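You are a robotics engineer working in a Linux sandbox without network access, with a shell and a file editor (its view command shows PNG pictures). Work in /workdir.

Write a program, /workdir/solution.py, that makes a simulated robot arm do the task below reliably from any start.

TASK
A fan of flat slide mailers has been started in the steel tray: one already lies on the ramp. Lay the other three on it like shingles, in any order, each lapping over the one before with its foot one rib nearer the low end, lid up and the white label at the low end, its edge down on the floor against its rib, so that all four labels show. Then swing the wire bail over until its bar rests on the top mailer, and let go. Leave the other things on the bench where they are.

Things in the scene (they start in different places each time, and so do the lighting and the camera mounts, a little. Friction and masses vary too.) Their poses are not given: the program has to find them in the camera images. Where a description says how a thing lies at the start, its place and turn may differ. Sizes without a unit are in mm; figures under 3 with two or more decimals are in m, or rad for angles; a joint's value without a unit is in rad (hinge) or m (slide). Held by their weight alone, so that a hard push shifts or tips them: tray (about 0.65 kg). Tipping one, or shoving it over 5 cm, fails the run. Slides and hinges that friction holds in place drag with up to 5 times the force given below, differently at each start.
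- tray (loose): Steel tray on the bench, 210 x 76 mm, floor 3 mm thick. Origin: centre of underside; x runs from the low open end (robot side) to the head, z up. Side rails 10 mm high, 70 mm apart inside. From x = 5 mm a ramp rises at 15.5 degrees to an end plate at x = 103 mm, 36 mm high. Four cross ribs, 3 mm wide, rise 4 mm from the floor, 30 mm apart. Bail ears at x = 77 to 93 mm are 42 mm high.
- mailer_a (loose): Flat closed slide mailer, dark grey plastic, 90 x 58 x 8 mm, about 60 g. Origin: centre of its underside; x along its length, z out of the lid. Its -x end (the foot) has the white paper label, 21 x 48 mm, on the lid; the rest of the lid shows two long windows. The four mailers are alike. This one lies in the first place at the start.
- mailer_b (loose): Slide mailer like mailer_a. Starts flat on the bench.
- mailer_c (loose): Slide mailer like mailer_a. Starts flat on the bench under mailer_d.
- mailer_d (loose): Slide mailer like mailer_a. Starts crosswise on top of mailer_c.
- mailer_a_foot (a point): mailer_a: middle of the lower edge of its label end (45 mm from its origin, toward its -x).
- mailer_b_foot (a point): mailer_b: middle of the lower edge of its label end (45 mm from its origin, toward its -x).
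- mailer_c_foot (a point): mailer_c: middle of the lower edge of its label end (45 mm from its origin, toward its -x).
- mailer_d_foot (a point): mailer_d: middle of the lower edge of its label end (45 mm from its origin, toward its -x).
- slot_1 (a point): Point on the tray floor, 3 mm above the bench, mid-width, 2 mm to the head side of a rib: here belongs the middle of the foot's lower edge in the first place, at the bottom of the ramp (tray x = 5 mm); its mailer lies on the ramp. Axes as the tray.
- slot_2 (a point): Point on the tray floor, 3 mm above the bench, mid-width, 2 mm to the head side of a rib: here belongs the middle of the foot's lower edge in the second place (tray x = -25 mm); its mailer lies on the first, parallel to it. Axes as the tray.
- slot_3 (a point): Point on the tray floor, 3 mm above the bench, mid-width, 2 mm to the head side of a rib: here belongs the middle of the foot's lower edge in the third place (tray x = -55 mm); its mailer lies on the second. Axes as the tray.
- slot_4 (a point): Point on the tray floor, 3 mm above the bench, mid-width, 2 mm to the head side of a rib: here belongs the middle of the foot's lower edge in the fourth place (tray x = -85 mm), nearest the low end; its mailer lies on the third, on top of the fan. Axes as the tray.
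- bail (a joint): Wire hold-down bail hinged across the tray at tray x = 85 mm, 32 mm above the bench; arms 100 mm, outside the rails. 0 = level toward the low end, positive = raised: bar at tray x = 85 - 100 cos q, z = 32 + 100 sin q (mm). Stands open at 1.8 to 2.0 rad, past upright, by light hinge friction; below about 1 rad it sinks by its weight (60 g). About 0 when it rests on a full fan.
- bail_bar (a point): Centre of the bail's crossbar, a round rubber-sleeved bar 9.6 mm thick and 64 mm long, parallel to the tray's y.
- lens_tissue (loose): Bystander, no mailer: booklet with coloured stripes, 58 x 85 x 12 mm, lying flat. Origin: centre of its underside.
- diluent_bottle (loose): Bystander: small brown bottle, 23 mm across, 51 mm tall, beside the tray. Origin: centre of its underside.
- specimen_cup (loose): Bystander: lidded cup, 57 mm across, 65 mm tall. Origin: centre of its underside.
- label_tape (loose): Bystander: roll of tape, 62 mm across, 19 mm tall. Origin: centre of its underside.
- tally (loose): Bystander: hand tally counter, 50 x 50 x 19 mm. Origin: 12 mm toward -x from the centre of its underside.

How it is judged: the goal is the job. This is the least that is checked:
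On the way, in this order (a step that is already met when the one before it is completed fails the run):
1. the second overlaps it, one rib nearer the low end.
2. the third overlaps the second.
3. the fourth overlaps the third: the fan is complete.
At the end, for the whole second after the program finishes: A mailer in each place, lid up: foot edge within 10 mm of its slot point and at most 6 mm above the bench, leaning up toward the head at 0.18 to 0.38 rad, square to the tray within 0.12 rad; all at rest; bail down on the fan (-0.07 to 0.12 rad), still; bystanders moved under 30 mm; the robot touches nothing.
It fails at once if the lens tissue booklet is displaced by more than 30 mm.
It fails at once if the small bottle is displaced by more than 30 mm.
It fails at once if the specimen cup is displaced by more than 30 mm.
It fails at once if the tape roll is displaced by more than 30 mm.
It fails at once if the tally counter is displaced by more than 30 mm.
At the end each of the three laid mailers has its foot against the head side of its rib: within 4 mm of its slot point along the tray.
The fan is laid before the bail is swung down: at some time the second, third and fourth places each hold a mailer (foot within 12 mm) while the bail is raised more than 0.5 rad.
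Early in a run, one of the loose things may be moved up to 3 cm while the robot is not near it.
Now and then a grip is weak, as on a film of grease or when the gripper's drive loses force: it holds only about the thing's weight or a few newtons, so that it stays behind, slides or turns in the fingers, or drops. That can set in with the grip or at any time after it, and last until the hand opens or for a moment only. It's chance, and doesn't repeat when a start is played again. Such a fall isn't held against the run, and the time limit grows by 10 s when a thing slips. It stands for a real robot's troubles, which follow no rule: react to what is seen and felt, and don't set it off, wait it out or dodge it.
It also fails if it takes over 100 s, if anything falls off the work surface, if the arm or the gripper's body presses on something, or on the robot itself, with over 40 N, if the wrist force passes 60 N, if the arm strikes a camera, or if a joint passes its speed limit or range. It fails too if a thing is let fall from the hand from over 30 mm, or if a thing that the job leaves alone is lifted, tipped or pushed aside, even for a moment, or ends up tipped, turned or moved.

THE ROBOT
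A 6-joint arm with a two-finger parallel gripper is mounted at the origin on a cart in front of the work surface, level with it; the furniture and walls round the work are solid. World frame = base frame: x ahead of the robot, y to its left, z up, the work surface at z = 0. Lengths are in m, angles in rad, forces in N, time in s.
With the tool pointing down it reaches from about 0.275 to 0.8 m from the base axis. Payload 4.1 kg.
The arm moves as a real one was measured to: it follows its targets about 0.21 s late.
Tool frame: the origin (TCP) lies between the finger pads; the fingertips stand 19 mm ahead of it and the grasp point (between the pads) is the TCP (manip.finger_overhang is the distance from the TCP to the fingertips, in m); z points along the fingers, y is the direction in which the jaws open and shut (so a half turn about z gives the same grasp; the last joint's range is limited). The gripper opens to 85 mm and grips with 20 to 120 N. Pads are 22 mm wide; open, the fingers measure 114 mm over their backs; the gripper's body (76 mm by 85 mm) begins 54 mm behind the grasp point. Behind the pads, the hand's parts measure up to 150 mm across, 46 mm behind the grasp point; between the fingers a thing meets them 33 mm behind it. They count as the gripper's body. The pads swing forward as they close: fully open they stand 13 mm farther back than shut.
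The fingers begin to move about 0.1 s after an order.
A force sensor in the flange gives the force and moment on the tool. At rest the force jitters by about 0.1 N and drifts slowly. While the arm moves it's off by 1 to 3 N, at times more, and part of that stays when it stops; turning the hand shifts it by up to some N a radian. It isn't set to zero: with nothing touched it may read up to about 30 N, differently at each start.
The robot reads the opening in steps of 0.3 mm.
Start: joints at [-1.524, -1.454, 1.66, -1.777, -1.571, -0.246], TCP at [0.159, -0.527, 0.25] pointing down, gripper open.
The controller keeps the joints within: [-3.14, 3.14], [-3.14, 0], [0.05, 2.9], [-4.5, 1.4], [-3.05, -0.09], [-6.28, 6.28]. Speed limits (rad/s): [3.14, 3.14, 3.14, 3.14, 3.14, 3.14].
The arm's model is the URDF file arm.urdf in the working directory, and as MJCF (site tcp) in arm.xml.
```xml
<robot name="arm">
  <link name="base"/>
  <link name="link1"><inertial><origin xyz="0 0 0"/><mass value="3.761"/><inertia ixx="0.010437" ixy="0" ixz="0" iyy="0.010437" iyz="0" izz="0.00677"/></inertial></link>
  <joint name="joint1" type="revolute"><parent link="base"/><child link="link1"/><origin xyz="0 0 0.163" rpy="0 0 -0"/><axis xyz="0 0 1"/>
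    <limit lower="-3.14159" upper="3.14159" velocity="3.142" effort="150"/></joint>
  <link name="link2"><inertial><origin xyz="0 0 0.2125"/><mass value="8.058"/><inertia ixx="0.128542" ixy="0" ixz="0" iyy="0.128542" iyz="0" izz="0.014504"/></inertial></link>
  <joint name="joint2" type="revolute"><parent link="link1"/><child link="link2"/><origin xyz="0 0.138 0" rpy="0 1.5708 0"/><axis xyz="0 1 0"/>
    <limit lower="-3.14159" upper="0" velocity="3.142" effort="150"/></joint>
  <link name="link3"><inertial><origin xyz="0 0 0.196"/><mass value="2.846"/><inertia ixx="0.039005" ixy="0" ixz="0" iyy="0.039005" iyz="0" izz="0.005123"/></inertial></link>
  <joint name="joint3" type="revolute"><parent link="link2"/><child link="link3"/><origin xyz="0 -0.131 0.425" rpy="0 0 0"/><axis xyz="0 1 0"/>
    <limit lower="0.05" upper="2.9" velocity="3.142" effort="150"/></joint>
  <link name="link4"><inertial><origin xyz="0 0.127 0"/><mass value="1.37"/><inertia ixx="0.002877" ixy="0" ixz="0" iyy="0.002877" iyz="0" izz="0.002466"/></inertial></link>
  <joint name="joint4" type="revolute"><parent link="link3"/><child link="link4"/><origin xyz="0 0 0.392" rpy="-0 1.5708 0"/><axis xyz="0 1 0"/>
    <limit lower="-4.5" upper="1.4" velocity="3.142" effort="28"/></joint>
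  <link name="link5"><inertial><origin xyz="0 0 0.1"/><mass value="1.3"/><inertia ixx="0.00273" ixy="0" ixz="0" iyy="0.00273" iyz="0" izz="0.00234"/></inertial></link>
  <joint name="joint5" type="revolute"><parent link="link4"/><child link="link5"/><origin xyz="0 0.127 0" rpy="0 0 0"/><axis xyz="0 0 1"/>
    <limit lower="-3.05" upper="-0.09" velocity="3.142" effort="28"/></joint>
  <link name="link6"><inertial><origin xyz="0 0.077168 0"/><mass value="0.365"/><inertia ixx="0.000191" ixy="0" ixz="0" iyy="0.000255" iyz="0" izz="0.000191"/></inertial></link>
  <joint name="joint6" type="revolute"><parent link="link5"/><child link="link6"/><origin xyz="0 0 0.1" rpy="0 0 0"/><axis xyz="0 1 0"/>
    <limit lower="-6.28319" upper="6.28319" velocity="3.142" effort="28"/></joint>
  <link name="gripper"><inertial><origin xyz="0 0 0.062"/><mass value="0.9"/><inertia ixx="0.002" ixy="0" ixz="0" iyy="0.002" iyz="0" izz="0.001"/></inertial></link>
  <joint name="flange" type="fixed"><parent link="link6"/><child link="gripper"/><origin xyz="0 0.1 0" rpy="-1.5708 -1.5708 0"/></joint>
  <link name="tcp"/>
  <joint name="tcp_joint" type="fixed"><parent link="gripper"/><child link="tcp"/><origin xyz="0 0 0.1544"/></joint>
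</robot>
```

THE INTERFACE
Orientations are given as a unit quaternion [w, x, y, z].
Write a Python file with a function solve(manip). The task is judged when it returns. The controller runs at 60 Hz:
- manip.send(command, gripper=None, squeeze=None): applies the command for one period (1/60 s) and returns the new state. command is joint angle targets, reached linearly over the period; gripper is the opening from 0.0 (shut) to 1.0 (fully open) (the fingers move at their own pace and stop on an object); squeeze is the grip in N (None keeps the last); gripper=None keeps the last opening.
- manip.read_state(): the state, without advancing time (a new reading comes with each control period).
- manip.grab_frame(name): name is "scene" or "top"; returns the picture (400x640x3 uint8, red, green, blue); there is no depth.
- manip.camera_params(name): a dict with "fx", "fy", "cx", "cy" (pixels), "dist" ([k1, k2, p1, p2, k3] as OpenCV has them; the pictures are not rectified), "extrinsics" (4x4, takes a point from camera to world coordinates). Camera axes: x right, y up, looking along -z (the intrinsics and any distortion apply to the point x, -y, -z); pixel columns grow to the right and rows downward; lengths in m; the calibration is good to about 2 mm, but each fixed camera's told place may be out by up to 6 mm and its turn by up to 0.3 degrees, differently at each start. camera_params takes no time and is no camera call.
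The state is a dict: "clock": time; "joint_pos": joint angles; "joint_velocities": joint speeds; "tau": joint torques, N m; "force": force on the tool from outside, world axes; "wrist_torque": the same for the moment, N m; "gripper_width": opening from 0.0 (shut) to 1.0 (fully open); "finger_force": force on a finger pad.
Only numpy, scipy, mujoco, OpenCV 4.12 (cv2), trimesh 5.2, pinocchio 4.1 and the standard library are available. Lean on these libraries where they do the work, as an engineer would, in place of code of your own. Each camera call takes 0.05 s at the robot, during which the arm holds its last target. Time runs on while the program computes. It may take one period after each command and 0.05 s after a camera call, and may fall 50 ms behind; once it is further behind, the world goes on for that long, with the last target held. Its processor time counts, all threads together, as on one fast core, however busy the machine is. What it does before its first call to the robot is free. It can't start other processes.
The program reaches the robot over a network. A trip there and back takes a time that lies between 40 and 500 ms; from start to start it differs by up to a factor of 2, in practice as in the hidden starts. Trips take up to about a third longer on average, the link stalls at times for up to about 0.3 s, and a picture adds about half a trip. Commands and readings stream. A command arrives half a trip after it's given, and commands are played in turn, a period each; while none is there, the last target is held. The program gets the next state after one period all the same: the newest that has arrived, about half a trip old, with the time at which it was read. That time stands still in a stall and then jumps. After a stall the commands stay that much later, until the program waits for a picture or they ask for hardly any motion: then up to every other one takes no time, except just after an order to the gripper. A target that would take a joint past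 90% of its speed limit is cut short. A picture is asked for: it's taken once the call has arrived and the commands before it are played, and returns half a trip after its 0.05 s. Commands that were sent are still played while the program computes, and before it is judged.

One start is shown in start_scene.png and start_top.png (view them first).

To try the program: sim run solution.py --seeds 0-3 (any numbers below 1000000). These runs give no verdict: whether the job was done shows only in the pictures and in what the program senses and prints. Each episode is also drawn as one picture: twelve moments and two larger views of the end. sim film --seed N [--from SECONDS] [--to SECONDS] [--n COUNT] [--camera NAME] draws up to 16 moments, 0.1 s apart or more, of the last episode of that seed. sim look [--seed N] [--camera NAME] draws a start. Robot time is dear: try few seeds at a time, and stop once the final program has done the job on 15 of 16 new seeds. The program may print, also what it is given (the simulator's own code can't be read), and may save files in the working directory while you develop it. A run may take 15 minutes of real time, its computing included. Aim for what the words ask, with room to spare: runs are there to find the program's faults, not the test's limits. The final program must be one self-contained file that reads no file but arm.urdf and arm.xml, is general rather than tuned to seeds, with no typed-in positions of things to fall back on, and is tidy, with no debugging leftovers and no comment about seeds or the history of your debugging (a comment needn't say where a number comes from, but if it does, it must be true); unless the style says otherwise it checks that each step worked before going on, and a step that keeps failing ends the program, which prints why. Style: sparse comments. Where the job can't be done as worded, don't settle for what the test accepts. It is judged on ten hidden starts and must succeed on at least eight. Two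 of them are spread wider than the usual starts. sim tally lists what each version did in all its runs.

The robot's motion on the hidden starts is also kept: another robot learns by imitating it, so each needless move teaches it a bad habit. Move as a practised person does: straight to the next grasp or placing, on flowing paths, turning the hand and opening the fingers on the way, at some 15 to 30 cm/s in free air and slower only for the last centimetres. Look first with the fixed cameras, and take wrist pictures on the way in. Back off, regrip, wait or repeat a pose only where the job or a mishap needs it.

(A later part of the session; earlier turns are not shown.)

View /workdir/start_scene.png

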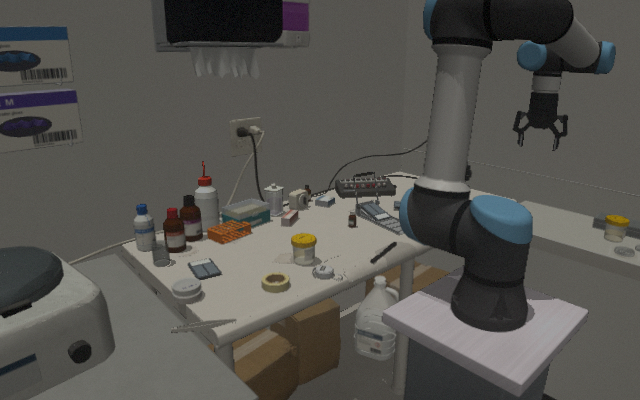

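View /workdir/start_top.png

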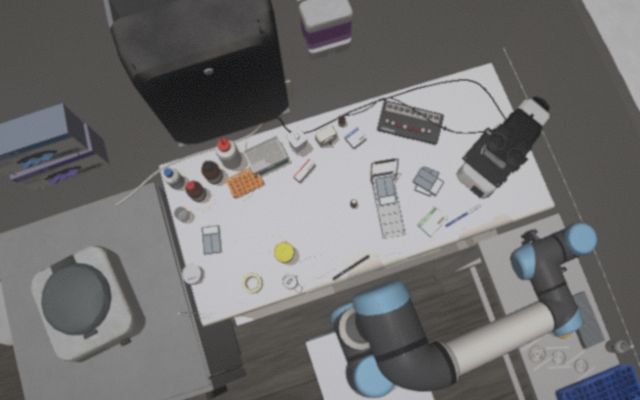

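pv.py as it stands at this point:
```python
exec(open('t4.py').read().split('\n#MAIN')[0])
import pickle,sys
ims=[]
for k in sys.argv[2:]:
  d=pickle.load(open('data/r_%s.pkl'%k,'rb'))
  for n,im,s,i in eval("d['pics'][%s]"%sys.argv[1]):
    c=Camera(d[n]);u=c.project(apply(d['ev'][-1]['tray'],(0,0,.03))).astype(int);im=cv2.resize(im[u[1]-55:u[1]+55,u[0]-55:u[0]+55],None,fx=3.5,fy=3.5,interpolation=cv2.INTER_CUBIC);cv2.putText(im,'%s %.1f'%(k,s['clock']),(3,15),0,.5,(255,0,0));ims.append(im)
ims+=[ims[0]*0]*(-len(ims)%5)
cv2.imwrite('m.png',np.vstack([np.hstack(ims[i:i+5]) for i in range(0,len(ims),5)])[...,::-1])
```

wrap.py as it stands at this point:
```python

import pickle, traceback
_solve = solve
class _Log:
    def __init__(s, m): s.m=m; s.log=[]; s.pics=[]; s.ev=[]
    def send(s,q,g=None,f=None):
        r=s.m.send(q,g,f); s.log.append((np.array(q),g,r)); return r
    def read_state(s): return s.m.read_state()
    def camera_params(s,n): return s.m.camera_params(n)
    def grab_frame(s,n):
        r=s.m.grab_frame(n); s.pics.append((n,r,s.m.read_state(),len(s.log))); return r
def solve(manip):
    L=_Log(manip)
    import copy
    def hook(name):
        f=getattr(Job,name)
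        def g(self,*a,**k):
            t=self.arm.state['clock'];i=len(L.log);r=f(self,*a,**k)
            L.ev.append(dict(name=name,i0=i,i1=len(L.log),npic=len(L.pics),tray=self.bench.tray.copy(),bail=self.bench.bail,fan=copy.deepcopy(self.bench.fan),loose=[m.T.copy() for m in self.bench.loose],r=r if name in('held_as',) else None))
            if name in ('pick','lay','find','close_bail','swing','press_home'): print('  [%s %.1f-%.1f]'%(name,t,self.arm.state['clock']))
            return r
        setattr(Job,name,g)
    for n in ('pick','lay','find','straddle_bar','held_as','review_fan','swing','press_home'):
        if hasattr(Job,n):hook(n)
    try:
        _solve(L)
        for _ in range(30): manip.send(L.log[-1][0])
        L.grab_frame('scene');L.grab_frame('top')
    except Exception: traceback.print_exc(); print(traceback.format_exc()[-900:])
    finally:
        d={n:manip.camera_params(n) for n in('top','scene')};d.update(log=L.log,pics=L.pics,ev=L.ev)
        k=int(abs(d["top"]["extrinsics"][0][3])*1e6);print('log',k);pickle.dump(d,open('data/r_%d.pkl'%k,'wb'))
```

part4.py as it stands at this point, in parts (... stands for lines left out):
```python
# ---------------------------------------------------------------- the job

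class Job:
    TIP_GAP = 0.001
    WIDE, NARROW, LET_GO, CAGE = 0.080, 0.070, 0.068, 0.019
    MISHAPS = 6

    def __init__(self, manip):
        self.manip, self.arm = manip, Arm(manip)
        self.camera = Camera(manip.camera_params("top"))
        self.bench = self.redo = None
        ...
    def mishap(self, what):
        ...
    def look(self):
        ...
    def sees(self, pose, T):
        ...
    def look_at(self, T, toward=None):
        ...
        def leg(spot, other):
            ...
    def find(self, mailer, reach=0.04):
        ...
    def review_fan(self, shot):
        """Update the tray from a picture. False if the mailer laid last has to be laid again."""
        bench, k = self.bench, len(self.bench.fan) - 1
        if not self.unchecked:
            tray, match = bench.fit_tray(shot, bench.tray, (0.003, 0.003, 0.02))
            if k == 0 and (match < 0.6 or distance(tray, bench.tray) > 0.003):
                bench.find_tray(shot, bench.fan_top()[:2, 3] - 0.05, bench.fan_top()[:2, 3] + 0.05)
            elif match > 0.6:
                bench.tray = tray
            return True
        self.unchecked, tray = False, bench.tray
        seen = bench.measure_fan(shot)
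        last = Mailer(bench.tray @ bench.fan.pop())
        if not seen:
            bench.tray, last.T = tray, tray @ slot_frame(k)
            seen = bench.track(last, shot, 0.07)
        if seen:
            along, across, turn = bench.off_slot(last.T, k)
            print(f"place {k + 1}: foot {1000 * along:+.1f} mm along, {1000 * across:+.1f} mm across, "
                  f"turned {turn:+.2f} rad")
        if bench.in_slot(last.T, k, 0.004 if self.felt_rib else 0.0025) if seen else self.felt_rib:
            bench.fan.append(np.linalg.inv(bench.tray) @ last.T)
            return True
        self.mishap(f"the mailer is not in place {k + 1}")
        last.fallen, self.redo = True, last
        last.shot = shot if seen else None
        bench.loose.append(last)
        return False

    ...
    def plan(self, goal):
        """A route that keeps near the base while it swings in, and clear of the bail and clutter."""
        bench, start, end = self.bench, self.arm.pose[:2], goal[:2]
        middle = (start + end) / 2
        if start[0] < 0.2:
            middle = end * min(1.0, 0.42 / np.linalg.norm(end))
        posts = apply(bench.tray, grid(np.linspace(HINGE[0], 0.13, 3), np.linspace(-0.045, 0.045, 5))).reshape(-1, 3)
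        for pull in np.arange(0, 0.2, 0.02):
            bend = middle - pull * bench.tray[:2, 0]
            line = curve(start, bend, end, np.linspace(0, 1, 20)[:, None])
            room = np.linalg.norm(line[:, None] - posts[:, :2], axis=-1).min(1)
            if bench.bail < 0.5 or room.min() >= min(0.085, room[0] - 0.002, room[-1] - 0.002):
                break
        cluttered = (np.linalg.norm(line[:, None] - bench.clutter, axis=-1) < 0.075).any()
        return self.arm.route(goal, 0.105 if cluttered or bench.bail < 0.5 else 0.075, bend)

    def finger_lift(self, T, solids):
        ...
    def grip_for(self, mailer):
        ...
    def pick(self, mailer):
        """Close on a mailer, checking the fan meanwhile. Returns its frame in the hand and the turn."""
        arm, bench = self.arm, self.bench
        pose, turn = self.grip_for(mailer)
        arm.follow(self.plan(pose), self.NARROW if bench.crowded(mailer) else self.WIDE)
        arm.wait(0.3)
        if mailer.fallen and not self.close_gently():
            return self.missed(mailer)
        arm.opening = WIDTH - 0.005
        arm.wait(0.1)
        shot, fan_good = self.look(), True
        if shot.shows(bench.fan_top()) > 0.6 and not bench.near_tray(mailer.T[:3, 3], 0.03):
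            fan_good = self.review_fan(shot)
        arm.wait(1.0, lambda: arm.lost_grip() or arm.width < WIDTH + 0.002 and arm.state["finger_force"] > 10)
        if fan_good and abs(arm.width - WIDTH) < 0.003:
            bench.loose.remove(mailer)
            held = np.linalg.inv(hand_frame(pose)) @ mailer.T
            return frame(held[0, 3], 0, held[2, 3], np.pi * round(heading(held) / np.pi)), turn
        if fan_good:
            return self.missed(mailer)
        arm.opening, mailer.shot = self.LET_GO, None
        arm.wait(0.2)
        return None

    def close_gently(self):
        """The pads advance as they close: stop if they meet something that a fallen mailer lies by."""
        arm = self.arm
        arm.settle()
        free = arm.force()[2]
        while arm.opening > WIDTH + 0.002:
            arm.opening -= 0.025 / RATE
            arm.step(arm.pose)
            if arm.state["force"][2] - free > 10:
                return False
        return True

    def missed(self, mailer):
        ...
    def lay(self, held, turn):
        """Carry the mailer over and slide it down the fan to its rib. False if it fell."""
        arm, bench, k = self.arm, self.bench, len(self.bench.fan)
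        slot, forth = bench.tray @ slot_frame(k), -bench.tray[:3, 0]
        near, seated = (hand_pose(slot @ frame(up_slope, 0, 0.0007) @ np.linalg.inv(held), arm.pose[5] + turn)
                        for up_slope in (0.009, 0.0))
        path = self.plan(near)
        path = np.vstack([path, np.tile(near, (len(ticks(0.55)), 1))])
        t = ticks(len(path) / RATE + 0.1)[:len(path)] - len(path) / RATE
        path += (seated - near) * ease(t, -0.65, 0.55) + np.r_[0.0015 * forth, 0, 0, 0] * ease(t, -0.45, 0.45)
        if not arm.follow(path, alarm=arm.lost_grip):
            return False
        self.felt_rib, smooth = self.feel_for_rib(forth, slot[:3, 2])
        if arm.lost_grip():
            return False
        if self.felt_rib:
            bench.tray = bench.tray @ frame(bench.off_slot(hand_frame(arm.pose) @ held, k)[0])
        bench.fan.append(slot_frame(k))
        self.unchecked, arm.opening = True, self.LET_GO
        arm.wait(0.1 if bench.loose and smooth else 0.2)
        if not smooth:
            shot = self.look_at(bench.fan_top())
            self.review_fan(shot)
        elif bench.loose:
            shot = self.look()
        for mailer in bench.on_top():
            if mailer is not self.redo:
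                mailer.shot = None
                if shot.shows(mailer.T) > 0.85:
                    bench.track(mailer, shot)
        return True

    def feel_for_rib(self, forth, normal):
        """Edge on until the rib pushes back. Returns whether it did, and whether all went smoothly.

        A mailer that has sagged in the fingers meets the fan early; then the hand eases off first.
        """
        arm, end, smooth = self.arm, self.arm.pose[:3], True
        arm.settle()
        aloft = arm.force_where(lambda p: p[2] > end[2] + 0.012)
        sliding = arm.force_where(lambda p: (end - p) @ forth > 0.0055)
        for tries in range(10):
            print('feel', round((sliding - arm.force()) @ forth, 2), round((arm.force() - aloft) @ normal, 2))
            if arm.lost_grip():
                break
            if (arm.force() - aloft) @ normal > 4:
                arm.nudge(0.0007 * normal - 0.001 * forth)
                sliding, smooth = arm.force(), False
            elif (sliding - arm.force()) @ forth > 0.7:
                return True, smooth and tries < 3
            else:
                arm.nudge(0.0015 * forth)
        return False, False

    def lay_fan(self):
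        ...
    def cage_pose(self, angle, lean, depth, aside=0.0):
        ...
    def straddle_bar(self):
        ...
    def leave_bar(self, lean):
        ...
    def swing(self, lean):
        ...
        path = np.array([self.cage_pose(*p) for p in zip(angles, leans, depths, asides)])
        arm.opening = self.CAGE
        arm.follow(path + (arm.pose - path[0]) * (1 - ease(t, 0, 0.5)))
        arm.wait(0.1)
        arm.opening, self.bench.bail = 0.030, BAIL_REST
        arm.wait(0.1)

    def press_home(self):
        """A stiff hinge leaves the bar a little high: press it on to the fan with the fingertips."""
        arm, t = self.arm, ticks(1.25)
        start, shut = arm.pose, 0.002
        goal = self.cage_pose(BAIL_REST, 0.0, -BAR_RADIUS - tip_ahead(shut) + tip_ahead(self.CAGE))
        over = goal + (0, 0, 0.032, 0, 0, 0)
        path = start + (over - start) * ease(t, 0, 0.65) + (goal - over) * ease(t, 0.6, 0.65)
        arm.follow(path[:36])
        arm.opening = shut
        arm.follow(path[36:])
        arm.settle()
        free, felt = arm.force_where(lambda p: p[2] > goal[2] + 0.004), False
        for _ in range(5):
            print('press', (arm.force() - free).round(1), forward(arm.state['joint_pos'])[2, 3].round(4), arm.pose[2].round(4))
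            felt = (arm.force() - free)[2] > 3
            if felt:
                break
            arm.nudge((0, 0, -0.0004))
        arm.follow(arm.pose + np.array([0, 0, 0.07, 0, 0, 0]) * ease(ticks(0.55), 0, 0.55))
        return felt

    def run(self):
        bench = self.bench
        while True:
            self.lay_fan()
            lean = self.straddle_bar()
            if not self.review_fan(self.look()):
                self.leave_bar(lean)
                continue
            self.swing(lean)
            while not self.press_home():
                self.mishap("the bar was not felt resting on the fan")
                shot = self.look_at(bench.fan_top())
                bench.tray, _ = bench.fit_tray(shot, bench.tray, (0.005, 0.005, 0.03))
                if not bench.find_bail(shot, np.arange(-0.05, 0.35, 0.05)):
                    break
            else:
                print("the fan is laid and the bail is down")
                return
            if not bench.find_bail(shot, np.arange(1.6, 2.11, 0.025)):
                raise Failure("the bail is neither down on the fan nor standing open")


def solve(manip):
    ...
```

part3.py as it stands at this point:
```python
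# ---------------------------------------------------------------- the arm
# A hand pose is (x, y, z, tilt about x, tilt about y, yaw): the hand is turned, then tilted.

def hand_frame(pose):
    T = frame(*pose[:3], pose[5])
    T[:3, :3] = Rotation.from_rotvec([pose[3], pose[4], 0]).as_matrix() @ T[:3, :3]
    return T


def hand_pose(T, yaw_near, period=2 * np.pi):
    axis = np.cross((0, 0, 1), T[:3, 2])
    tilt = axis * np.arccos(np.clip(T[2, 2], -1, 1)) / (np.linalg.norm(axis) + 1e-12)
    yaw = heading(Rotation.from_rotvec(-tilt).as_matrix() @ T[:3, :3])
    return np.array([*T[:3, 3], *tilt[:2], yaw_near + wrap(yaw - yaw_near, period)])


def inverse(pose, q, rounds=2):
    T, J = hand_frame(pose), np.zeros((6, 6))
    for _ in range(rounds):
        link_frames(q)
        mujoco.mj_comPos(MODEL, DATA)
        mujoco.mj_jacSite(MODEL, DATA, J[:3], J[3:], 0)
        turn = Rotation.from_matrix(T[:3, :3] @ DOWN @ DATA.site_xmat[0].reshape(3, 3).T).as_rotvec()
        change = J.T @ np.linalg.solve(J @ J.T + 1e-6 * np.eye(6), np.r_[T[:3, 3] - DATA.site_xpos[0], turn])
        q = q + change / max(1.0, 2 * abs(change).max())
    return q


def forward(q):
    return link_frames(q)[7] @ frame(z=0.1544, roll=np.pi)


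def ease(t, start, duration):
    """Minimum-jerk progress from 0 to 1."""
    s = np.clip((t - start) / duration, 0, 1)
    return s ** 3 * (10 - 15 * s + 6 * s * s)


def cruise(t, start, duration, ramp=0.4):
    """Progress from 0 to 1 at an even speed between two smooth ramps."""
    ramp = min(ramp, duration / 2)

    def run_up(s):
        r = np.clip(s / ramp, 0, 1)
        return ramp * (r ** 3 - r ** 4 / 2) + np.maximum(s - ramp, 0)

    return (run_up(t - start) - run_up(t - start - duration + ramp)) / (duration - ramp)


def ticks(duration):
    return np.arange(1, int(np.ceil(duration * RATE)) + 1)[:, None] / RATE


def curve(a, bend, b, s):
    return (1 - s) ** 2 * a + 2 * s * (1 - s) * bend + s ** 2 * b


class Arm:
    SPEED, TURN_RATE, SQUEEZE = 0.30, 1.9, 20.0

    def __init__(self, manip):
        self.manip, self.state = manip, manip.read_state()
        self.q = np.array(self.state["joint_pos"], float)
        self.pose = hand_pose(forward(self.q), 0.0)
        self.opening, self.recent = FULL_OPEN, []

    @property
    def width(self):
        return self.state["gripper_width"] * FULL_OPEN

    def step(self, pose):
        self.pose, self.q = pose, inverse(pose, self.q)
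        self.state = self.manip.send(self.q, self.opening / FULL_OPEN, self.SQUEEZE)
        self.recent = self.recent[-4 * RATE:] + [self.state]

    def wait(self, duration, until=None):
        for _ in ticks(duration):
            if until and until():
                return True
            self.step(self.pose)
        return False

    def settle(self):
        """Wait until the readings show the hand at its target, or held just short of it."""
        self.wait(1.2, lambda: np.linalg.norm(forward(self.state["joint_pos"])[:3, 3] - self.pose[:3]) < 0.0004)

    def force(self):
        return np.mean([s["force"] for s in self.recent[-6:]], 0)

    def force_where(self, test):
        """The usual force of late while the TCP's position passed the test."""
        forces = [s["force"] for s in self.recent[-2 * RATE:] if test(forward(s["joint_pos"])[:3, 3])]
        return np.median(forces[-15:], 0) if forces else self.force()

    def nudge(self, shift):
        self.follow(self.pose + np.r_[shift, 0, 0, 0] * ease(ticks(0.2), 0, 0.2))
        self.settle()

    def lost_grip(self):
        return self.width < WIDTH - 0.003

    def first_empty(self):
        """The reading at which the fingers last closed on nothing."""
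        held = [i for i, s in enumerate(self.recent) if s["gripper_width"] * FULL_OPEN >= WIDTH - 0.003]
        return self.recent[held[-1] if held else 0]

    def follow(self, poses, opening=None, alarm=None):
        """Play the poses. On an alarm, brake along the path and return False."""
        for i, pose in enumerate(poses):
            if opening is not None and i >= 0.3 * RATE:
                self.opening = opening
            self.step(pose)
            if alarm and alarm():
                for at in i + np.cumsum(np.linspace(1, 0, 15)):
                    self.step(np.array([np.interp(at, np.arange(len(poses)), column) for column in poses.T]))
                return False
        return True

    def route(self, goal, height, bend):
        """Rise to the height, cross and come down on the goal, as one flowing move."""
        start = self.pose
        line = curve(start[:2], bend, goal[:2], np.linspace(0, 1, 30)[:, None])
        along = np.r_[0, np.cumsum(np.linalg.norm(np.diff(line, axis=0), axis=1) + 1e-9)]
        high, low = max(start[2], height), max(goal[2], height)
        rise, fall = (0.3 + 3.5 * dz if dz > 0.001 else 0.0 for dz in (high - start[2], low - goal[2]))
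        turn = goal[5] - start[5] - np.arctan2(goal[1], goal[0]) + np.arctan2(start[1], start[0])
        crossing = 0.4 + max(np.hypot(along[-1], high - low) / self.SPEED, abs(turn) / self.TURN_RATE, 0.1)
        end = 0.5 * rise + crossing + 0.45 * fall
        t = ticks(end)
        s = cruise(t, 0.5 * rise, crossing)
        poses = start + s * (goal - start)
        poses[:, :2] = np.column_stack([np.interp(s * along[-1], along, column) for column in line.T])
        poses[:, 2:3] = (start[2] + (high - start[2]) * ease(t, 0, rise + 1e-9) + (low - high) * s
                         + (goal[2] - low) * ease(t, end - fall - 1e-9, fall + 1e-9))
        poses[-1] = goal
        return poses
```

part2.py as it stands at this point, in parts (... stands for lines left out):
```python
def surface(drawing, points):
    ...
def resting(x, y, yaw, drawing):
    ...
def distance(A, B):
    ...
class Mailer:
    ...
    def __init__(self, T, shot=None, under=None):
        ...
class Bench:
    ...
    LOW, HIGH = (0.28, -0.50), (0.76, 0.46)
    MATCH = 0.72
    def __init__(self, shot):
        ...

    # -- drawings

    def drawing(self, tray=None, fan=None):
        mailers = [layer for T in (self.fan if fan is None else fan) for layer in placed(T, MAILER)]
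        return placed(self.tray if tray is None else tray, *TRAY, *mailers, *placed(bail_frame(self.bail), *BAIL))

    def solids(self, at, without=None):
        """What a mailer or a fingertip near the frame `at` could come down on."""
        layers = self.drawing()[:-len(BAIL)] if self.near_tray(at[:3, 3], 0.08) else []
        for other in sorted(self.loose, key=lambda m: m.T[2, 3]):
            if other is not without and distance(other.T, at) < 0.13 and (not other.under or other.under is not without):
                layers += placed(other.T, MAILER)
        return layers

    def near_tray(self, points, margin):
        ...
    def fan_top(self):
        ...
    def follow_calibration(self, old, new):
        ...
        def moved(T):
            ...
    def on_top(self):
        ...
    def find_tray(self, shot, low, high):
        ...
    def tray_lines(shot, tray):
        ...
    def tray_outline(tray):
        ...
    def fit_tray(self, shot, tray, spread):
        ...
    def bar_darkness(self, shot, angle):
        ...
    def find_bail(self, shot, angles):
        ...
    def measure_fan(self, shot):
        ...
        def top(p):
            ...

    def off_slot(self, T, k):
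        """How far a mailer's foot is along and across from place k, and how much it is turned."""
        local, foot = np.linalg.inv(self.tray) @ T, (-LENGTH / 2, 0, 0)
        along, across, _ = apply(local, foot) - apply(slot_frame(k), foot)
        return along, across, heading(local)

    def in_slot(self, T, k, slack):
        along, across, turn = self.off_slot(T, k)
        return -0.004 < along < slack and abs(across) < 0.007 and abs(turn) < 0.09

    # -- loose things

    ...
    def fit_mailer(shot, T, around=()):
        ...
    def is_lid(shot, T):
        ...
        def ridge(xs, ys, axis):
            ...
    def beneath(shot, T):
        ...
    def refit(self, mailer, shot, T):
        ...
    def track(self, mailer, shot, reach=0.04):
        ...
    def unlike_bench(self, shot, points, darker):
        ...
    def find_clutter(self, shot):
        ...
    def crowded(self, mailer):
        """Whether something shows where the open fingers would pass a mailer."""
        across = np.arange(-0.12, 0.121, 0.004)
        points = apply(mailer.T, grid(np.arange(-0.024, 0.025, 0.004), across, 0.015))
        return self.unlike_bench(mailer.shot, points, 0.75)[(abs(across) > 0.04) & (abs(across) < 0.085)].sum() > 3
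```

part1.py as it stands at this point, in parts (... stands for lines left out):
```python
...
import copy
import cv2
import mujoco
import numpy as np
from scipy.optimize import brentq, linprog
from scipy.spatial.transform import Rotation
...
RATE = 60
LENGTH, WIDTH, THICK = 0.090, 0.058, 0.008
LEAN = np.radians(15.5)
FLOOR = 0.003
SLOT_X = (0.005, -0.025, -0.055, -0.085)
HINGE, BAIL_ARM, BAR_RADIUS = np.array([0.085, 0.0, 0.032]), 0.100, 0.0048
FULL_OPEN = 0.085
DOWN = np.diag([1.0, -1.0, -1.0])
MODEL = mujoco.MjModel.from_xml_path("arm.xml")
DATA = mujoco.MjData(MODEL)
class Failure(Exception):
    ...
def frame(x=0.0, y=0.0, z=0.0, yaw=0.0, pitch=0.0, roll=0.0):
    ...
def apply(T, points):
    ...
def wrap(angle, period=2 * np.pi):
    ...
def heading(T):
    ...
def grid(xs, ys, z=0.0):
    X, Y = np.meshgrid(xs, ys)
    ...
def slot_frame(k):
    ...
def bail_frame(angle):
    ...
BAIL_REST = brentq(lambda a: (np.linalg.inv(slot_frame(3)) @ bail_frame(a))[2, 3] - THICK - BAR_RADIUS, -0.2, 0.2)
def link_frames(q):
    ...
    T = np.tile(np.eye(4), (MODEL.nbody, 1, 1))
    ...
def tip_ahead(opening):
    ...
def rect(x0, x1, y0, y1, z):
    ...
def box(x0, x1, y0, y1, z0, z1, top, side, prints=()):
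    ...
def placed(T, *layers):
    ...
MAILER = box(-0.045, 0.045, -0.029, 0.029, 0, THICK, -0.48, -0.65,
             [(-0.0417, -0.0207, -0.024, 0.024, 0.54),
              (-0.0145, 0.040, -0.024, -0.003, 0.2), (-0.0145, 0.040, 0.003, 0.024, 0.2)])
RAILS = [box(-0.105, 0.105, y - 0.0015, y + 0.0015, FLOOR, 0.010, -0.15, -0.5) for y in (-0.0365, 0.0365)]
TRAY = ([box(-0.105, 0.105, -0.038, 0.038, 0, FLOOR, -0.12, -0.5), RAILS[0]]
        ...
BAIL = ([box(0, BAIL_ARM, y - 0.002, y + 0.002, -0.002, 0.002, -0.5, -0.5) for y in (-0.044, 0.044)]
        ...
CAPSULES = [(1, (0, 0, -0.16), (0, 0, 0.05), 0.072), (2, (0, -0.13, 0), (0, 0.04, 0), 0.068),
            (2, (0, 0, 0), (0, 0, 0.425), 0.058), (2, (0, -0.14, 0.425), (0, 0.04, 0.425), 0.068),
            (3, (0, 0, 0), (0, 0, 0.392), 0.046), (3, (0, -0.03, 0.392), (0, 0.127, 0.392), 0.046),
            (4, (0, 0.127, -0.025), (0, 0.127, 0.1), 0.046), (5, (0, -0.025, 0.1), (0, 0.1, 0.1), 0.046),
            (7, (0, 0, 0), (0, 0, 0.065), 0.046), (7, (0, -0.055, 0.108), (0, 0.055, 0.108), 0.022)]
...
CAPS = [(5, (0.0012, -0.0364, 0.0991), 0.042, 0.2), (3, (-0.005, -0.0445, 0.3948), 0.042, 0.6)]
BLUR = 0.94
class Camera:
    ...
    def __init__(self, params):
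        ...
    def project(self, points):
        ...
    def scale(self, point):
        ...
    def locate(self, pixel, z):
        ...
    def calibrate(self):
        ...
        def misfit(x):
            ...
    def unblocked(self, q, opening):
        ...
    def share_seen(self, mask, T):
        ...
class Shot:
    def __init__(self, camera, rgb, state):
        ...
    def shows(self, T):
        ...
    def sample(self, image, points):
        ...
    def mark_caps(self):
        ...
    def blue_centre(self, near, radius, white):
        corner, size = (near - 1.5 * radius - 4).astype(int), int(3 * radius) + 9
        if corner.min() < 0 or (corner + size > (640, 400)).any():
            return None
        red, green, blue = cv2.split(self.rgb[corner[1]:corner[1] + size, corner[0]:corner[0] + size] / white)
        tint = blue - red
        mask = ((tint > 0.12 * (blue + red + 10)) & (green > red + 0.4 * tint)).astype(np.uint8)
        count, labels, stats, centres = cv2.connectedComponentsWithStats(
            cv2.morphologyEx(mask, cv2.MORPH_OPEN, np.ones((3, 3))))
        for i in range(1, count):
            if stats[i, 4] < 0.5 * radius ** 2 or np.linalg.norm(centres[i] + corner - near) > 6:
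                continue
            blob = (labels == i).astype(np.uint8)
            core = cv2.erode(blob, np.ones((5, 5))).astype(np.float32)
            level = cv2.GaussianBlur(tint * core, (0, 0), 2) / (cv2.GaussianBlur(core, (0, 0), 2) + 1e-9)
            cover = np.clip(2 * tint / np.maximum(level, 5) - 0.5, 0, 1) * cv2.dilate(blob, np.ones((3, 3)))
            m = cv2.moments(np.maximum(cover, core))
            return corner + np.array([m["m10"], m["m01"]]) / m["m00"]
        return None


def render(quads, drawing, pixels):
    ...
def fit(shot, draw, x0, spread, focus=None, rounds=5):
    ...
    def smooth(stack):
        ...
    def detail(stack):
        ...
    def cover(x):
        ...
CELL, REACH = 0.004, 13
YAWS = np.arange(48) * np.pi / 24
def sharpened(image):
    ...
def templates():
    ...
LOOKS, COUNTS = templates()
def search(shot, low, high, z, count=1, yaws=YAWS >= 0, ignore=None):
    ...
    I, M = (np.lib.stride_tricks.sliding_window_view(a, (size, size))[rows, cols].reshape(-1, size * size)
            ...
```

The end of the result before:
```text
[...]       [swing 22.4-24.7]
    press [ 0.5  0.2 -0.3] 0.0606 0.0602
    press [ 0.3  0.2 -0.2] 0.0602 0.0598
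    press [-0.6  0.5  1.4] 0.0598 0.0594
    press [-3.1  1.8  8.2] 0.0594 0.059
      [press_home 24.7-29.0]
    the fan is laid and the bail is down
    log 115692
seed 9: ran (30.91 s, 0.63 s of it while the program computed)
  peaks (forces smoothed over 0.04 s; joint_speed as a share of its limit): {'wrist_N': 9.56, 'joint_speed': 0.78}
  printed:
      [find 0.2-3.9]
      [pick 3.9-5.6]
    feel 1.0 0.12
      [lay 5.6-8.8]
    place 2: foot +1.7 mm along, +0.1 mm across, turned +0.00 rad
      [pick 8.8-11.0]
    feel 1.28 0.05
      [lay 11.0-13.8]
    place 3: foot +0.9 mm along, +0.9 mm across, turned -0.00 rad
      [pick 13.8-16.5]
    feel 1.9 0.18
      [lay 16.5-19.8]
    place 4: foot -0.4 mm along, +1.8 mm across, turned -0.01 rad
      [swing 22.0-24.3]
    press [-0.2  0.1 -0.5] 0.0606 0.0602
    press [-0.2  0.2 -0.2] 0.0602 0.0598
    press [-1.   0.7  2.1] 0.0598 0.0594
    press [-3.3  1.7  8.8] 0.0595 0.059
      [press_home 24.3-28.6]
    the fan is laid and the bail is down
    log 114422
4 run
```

```bash
cd /workdir; export OMP_NUM_THREADS=1; cat > t11.py <<'E'
exec(open('obs.py').read().split('\n#MAIN')[0])
np.set_printoptions(precision=1,suppress=True,linewidth=200)
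A=[[] for _ in range(4)]
for k in (124600,141531,115692,114422,141733,142401):
    d=pickle.load(open(f'data/r_{k}.pkl','rb'));cams,S=shots(d);b=Bench(S[0]);print(k)
    for e in [dict(tray=b.tray,fan=b.fan,npic=1)]+[e for e in d['ev'] if e['name']=='review_fan' and len(e['fan'])>1]:
        s=[x for x in S[:e['npic']] if x.camera.name=='top'][-1];n=len(e['fan'])
        def draw(p):
            L=list(TRAY);L[0]=box(-.105+p[2],.105,-.038,.038,0,FLOOR,-.12,-.5)
            L[2:6]=placed(frame(p[3]),*L[2:6]);L[6]=placed(frame(p[4]),L[6])[0]
            M=[placed(frame(p[5] if i<n-1 else p[6],(e['fan'][i][1,3]))@slot_frame(i),MAILER)[0] for i in range(n)]
            return placed(e['tray']@frame(0,p[0],0,p[1]),*L,*M,*placed(bail_frame(b.bail),*BAIL))
        x,m=fit(s,draw,np.zeros(7),[.005,.03]+[.01]*5,placed(e['tray'],box(-.11,.11,-.04,.04,0,.036,0,0)),8);r=(x[2:6]-x[6])*1000;print('  ',n,'low,ribs,plate,heads rel. top label',r,round(m,2));A[n-1].append(r)
for a in A:print(np.median(a,0))
E
python3 t11.py; python3 pv.py -2: 124600 141531 115692 114422
```

View /workdir/m.png

```text
124600
   1 low,ribs,plate,heads rel. top label [ 0.2  0.1 -0.1 -0.2] 0.77
   2 low,ribs,plate,heads rel. top label [-0.3  0.1 -0.8 -2. ] 0.78
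   3 low,ribs,plate,heads rel. top label [-1.   0.4 -0.3  0.3] 0.81
   4 low,ribs,plate,heads rel. top label [-0.6  3.3  0.4  1.7] 0.83
141531
   1 low,ribs,plate,heads rel. top label [0.9 0.9 1.3 0.1] 0.75
   2 low,ribs,plate,heads rel. top label [-2.3  1.   0.5 -3.2] 0.83
   3 low,ribs,plate,heads rel. top label [ 0.3 -0.2  1.5  1. ] 0.78
   4 low,ribs,plate,heads rel. top label [ 0.6  0.7 -0.   0.2] 0.78
115692
   1 low,ribs,plate,heads rel. top label [-0.6 -0.  -1.1 -0.3] 0.72
   2 low,ribs,plate,heads rel. top label [-0.4  0.6 -0.7 -2.7] 0.77
   3 low,ribs,plate,heads rel. top label [-2.   1.3 -0.8  0.6] 0.81
   4 low,ribs,plate,heads rel. top label [-1.1  1.3 -0.4  1. ] 0.82
114422
   1 low,ribs,plate,heads rel. top label [ 0.2 -0.2 -1.3 -0.4] 0.77
   2 low,ribs,plate,heads rel. top label [ 2.2 -0.6 -1.8  2.3] 0.81
   3 low,ribs,plate,heads rel. top label [-0.5 -0.1 -1.2  1.9] 0.8
   4 low,ribs,plate,heads rel. top label [2.  0.2 0.3 0.9] 0.9
141733
   1 low,ribs,plate,heads rel. top label [-0.3 -0.3  4.6 -0.1] 0.75
   2 low,ribs,plate,heads rel. top label [-0.1 -0.1  2.2 -1.8] 0.75
   3 low,ribs,plate,heads rel. top label [4.3 0.6 3.  0.6] 0.77
   4 low,ribs,plate,heads rel. top label [ 1.6 -5.3 -1.4  0.7] 0.68
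142401
   1 low,ribs,plate,heads rel. top label [ 0.1  0.5  0.1 -0.3] 0.77
   2 low,ribs,plate,heads rel. top label [-3.4  0.7 -0.4 -1.2] 0.86
   3 low,ribs,plate,heads rel. top label [-0.6 -0.   0.4  0.4] 0.82
   4 low,ribs,plate,heads rel. top label [-0.8 -0.7 -0.8  1. ] 0.8
[ 0.1  0.1  0.  -0.3]
[-0.4  0.3 -0.6 -1.9]
[-0.5  0.2  0.1  0.6]
[-0.   0.5 -0.2  0.9]
```

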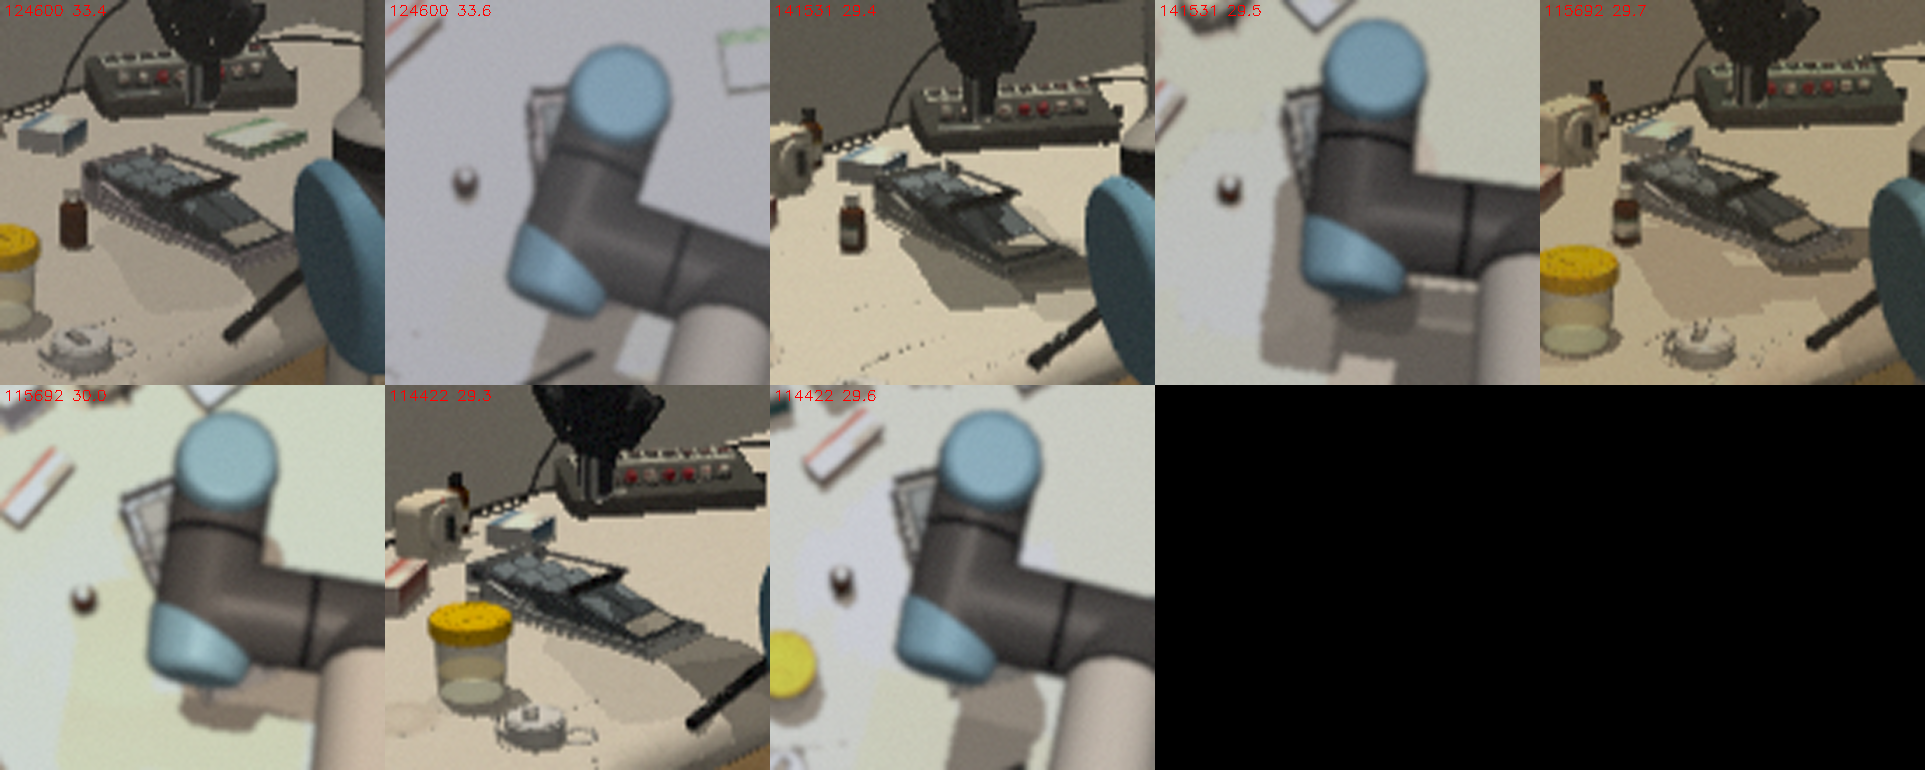

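```bash
cd /workdir; python3 - <<'E'
s=open('part4.py').read()
def cut(a,b,new):
    global s
    i=s.index(a);j=s.index(b,i);s=s[:i]+new+s[j:]
s=s.replace('''        if bench.in_slot(last.T, k, 0.004 if self.felt_rib else 0.0025) if seen else self.felt_rib:
            bench.fan.append(np.linalg.inv(bench.tray) @ last.T)
            return True
''','''        good = bench.in_slot(last.T, k, 0.004 if self.felt_rib else 0.0025) if seen else self.felt_rib
        if good:
            bench.add_to_fan(last.T, self.felt_rib)
            return True
''')
s=s.replace('''        if self.felt_rib:
            bench.tray = bench.tray @ frame(bench.off_slot(hand_frame(arm.pose) @ held, k)[0])
        bench.fan.append(slot_frame(k))
''','''        bench.add_to_fan(hand_frame(arm.pose) @ held, self.felt_rib)
''')
s=s.replace("            print('feel', round((sliding - arm.force()) @ forth, 2), round((arm.force() - aloft) @ normal, 2))\n","")
s=s.replace('''        cluttered = (np.linalg.norm(line[:, None] - bench.clutter, axis=-1) < 0.075).any()
        return self.arm.route(goal, 0.105 if cluttered or bench.bail < 0.5 else 0.075, bend)''','''        cluttered = (np.linalg.norm(line[:, None] - bench.clutter, axis=-1) < 0.075).any()
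        by_bail = max(room[0], room[-1]) < 0.11
        return self.arm.route(goal, 0.105 if cluttered or by_bail else 0.075, bend)''')
cut("        arm.wait(1.0, lambda: arm.lost_grip() or","    def close_gently",'''        if not fan_good:
            arm.opening, mailer.shot = self.LET_GO, None
            arm.wait(0.2)
            return None
        if not self.grip_holds():
            return self.missed(mailer)
        bench.loose.remove(mailer)
        held = np.linalg.inv(hand_frame(pose)) @ mailer.T
        return frame(held[0, 3], 0, held[2, 3], np.pi * round(heading(held) / np.pi)), turn

    def grip_holds(self):
        """Whether the fingers have a mailer between them; a grip that feels weak is taken anew."""
        arm = self.arm
        for _ in range(2):
            arm.wait(1.2, lambda: arm.width < WIDTH + 0.002)
            firm = arm.wait(0.25, lambda: arm.lost_grip() or arm.state["finger_force"] > 12)
            if firm or abs(arm.width - WIDTH) > 0.002:
                return abs(arm.width - WIDTH) < 0.002
            print("the grip feels weak")
            arm.opening = self.LET_GO
            arm.wait(1.0, lambda: arm.width > self.LET_GO - 0.004)
            arm.opening = self.GRIP
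        return arm.wait(1.2, lambda: arm.width < WIDTH + 0.002)

''')
s=s.replace("arm.opening = WIDTH - 0.005","arm.opening = self.GRIP").replace("WIDE, NARROW, LET_GO, CAGE = 0.080, 0.070, 0.068, 0.019","WIDE, NARROW, GRIP, LET_GO, CAGE = 0.080, 0.070, 0.053, 0.068, 0.019")
cut("    def press_home(","    def run(",'''    def press_home(self):
        """A stiff hinge leaves the bar a little high: press it on to the fan with the shut fingertips."""
        arm, t = self.arm, ticks(1.25)
        start, goal = arm.pose, self.cage_pose(BAIL_REST, 0.0, 0.0006 - BAR_RADIUS)
        over = goal + (0, 0, 0.033, 0, 0, 0)
        path = start + (over - start) * ease(t, 0, 0.65) + (goal - over) * ease(t, 0.6, 0.65)
        arm.follow(path, 0.002, after=0.6)
        free, felt = arm.force()[2], False
        for _ in range(3):
            felt = arm.wait(1.1, lambda: arm.force()[2] - free > 4)
            if felt:
                break
            arm.step(arm.pose - (0, 0, 0.0005, 0, 0, 0))
        arm.follow(arm.pose + (0, 0, 0.07, 0, 0, 0) * ease(ticks(0.55), 0, 0.55))
        return felt

    def bail_down(self):
        """Press until the bar is felt resting on the fan. False if it turns out to be still up."""
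        bench = self.bench
        while not self.press_home():
            self.mishap("the bar was not felt resting on the fan")
            shot = self.look_at(bench.fan_top())
            bench.tray, _ = bench.fit_tray(shot, bench.tray, (0.005, 0.005, 0.03))
            if bench.find_bail(shot, np.arange(-0.05, 0.35, 0.05)):
                continue
            if bench.find_bail(shot, np.arange(1.6, 2.11, 0.025)):
                return False
            raise Failure("the bail is neither down on the fan nor standing open")
        return True

''')
cut("    def run(","def solve(",'''    def run(self):
        while True:
            self.lay_fan()
            lean = self.straddle_bar()
            if not self.review_fan(self.look()):
                self.leave_bar(lean)
                continue
            self.swing(lean)
            if self.bail_down():
                print("The fan is laid and the bail is down.")
                return


''')
s=s.replace('''        path = self.plan(near)
        path = np.vstack([path, np.tile(near, (len(ticks(0.55)), 1))])
        t = ticks(len(path) / RATE + 0.1)[:len(path)] - len(path) / RATE
''','''        path = np.vstack([self.plan(near), np.tile(near, (len(ticks(0.55)), 1))])
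        t = np.arange(1 - len(path), 1)[:, None] / RATE
''')
open('part4.py','w').write(s)
s=open('part3.py').read()
s=s.replace('''    def follow(self, poses, opening=None, alarm=None):
        """Play the poses. On an alarm, brake along the path and return False."""''','''    def follow(self, poses, opening=None, after=0.3, alarm=None):
        """Play the poses, setting the opening on the way. On an alarm, brake and return False."""''').replace("i >= 0.3 * RATE","i >= after * RATE")
open('part3.py','w').write(s)
s=open('part2.py').read()
s=s.replace("if other is not without and distance(other.T, at) < 0.13 and (not other.under or other.under is not without):","if without not in (other, other.under) and distance(other.T, at) < 0.13:").replace("def solids(self, at, without=None):","def solids(self, at, without):")
s=s.replace('''    def in_slot(''','''    def add_to_fan(self, T, against_rib):
        """A mailer that has been felt against its rib also tells how far it has nudged the tray."""
        k = len(self.fan)
        if against_rib:
            self.tray = self.tray @ frame(self.off_slot(T, k)[0])
        along, across, turn = self.off_slot(T, k)
        self.fan.append(frame(along, across) @ slot_frame(k) @ frame(-LENGTH / 2, yaw=turn) @ frame(LENGTH / 2))

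    def in_slot(''')
s=s.replace('''        return self.unlike_bench(mailer.shot, points, 0.75)[(abs(across) > 0.04) & (abs(across) < 0.085)].sum() > 3''','''        odd = self.unlike_bench(mailer.shot, points, 0.75)[(abs(across) > 0.04) & (abs(across) < 0.085)]
        return odd.sum() > 3 or self.near_tray(mailer.T[:3, 3], 0.09)''')
open('part2.py','w').write(s)
s=open('part1.py').read().replace("- near) > 6:","- near) > 9:");open('part1.py','w').write(s)
E
cat part[1-4].py > solution.py
cat > inject.py <<'E'

_lay=Job.lay;_n=[0]
def _hook(self,held,turn):
    kind,val=PLAN.get(_n[0],(None,0));_n[0]+=1;arm=self.arm
    if kind=='shift': held=held@frame(*val)
    if kind=='drop':
        slot=self.bench.tray@slot_frame(len(self.bench.fan));step=arm.step;left=[None];send=arm.manip.send
        def s2(q,g=None,f=None):
            if left[0] is None and np.linalg.norm(arm.pose[:3]-slot[:3,3])<val:left[0]=10
            if left[0]:left[0]-=1;r=dict(send(q,.8,f));return r
            return send(q,g,f)
        arm.manip.send=s2
        try:return _lay(self,held,turn)
        finally:arm.manip.send=send
    return _lay(self,held,turn)
Job.lay=_hook
E
(cat solution.py; echo "PLAN={0:('drop',.2),2:('drop',.075),4:('shift',(0,0,.004))}"; cat inject.py wrap.py) > dev2.py; sim run dev2.py --seeds 10-12 | grep -v drawn
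```

```text
seed 10: stopped at 9.97 s: the force at the wrist passed 60 N (9.97 s, 0.55 s of it while the program computed)
  peaks (forces smoothed over 0.04 s; joint_speed as a share of its limit): {'wrist_N': 62.7, 'joint_speed': 0.34}
  printed:
      [find 0.1-4.0]
      [pick 4.0-5.9]
      [lay 5.9-8.0]
    the mailer slipped out of the fingers
      [find 8.0-8.5]
seed 11: stopped at 18.59 s: the force at the wrist passed 60 N (18.59 s, 0.61 s of it while the program computed)
  peaks (forces smoothed over 0.04 s; joint_speed as a share of its limit): {'wrist_N': 60.19, 'joint_speed': 0.34}
  printed:
      [find 0.2-4.2]
      [pick 4.2-6.0]
      [lay 6.0-8.3]
    the mailer slipped out of the fingers
      [find 8.3-8.8]
      [pick 8.8-11.9]
      [lay 11.9-12.6]
    the mailer slipped out of the fingers
      [find 12.6-13.9]
      [pick 13.9-16.7]
seed 12: stopped at 18.16 s: the force at the wrist passed 60 N (18.16 s, 0.53 s of it while the program computed)
  peaks (forces smoothed over 0.04 s; joint_speed as a share of its limit): {'wrist_N': 61.72, 'joint_speed': 0.65}
  printed:
      [find 0.1-2.6]
      [pick 2.6-4.8]
      [lay 4.8-5.5]
    the mailer slipped out of the fingers
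      [find 5.5-7.3]
      [pick 7.3-9.4]
      [lay 9.4-13.3]
    place 2: foot +1.7 mm along, +1.0 mm across, turned -0.01 rad
      [pick 13.3-15.9]
3 run
```

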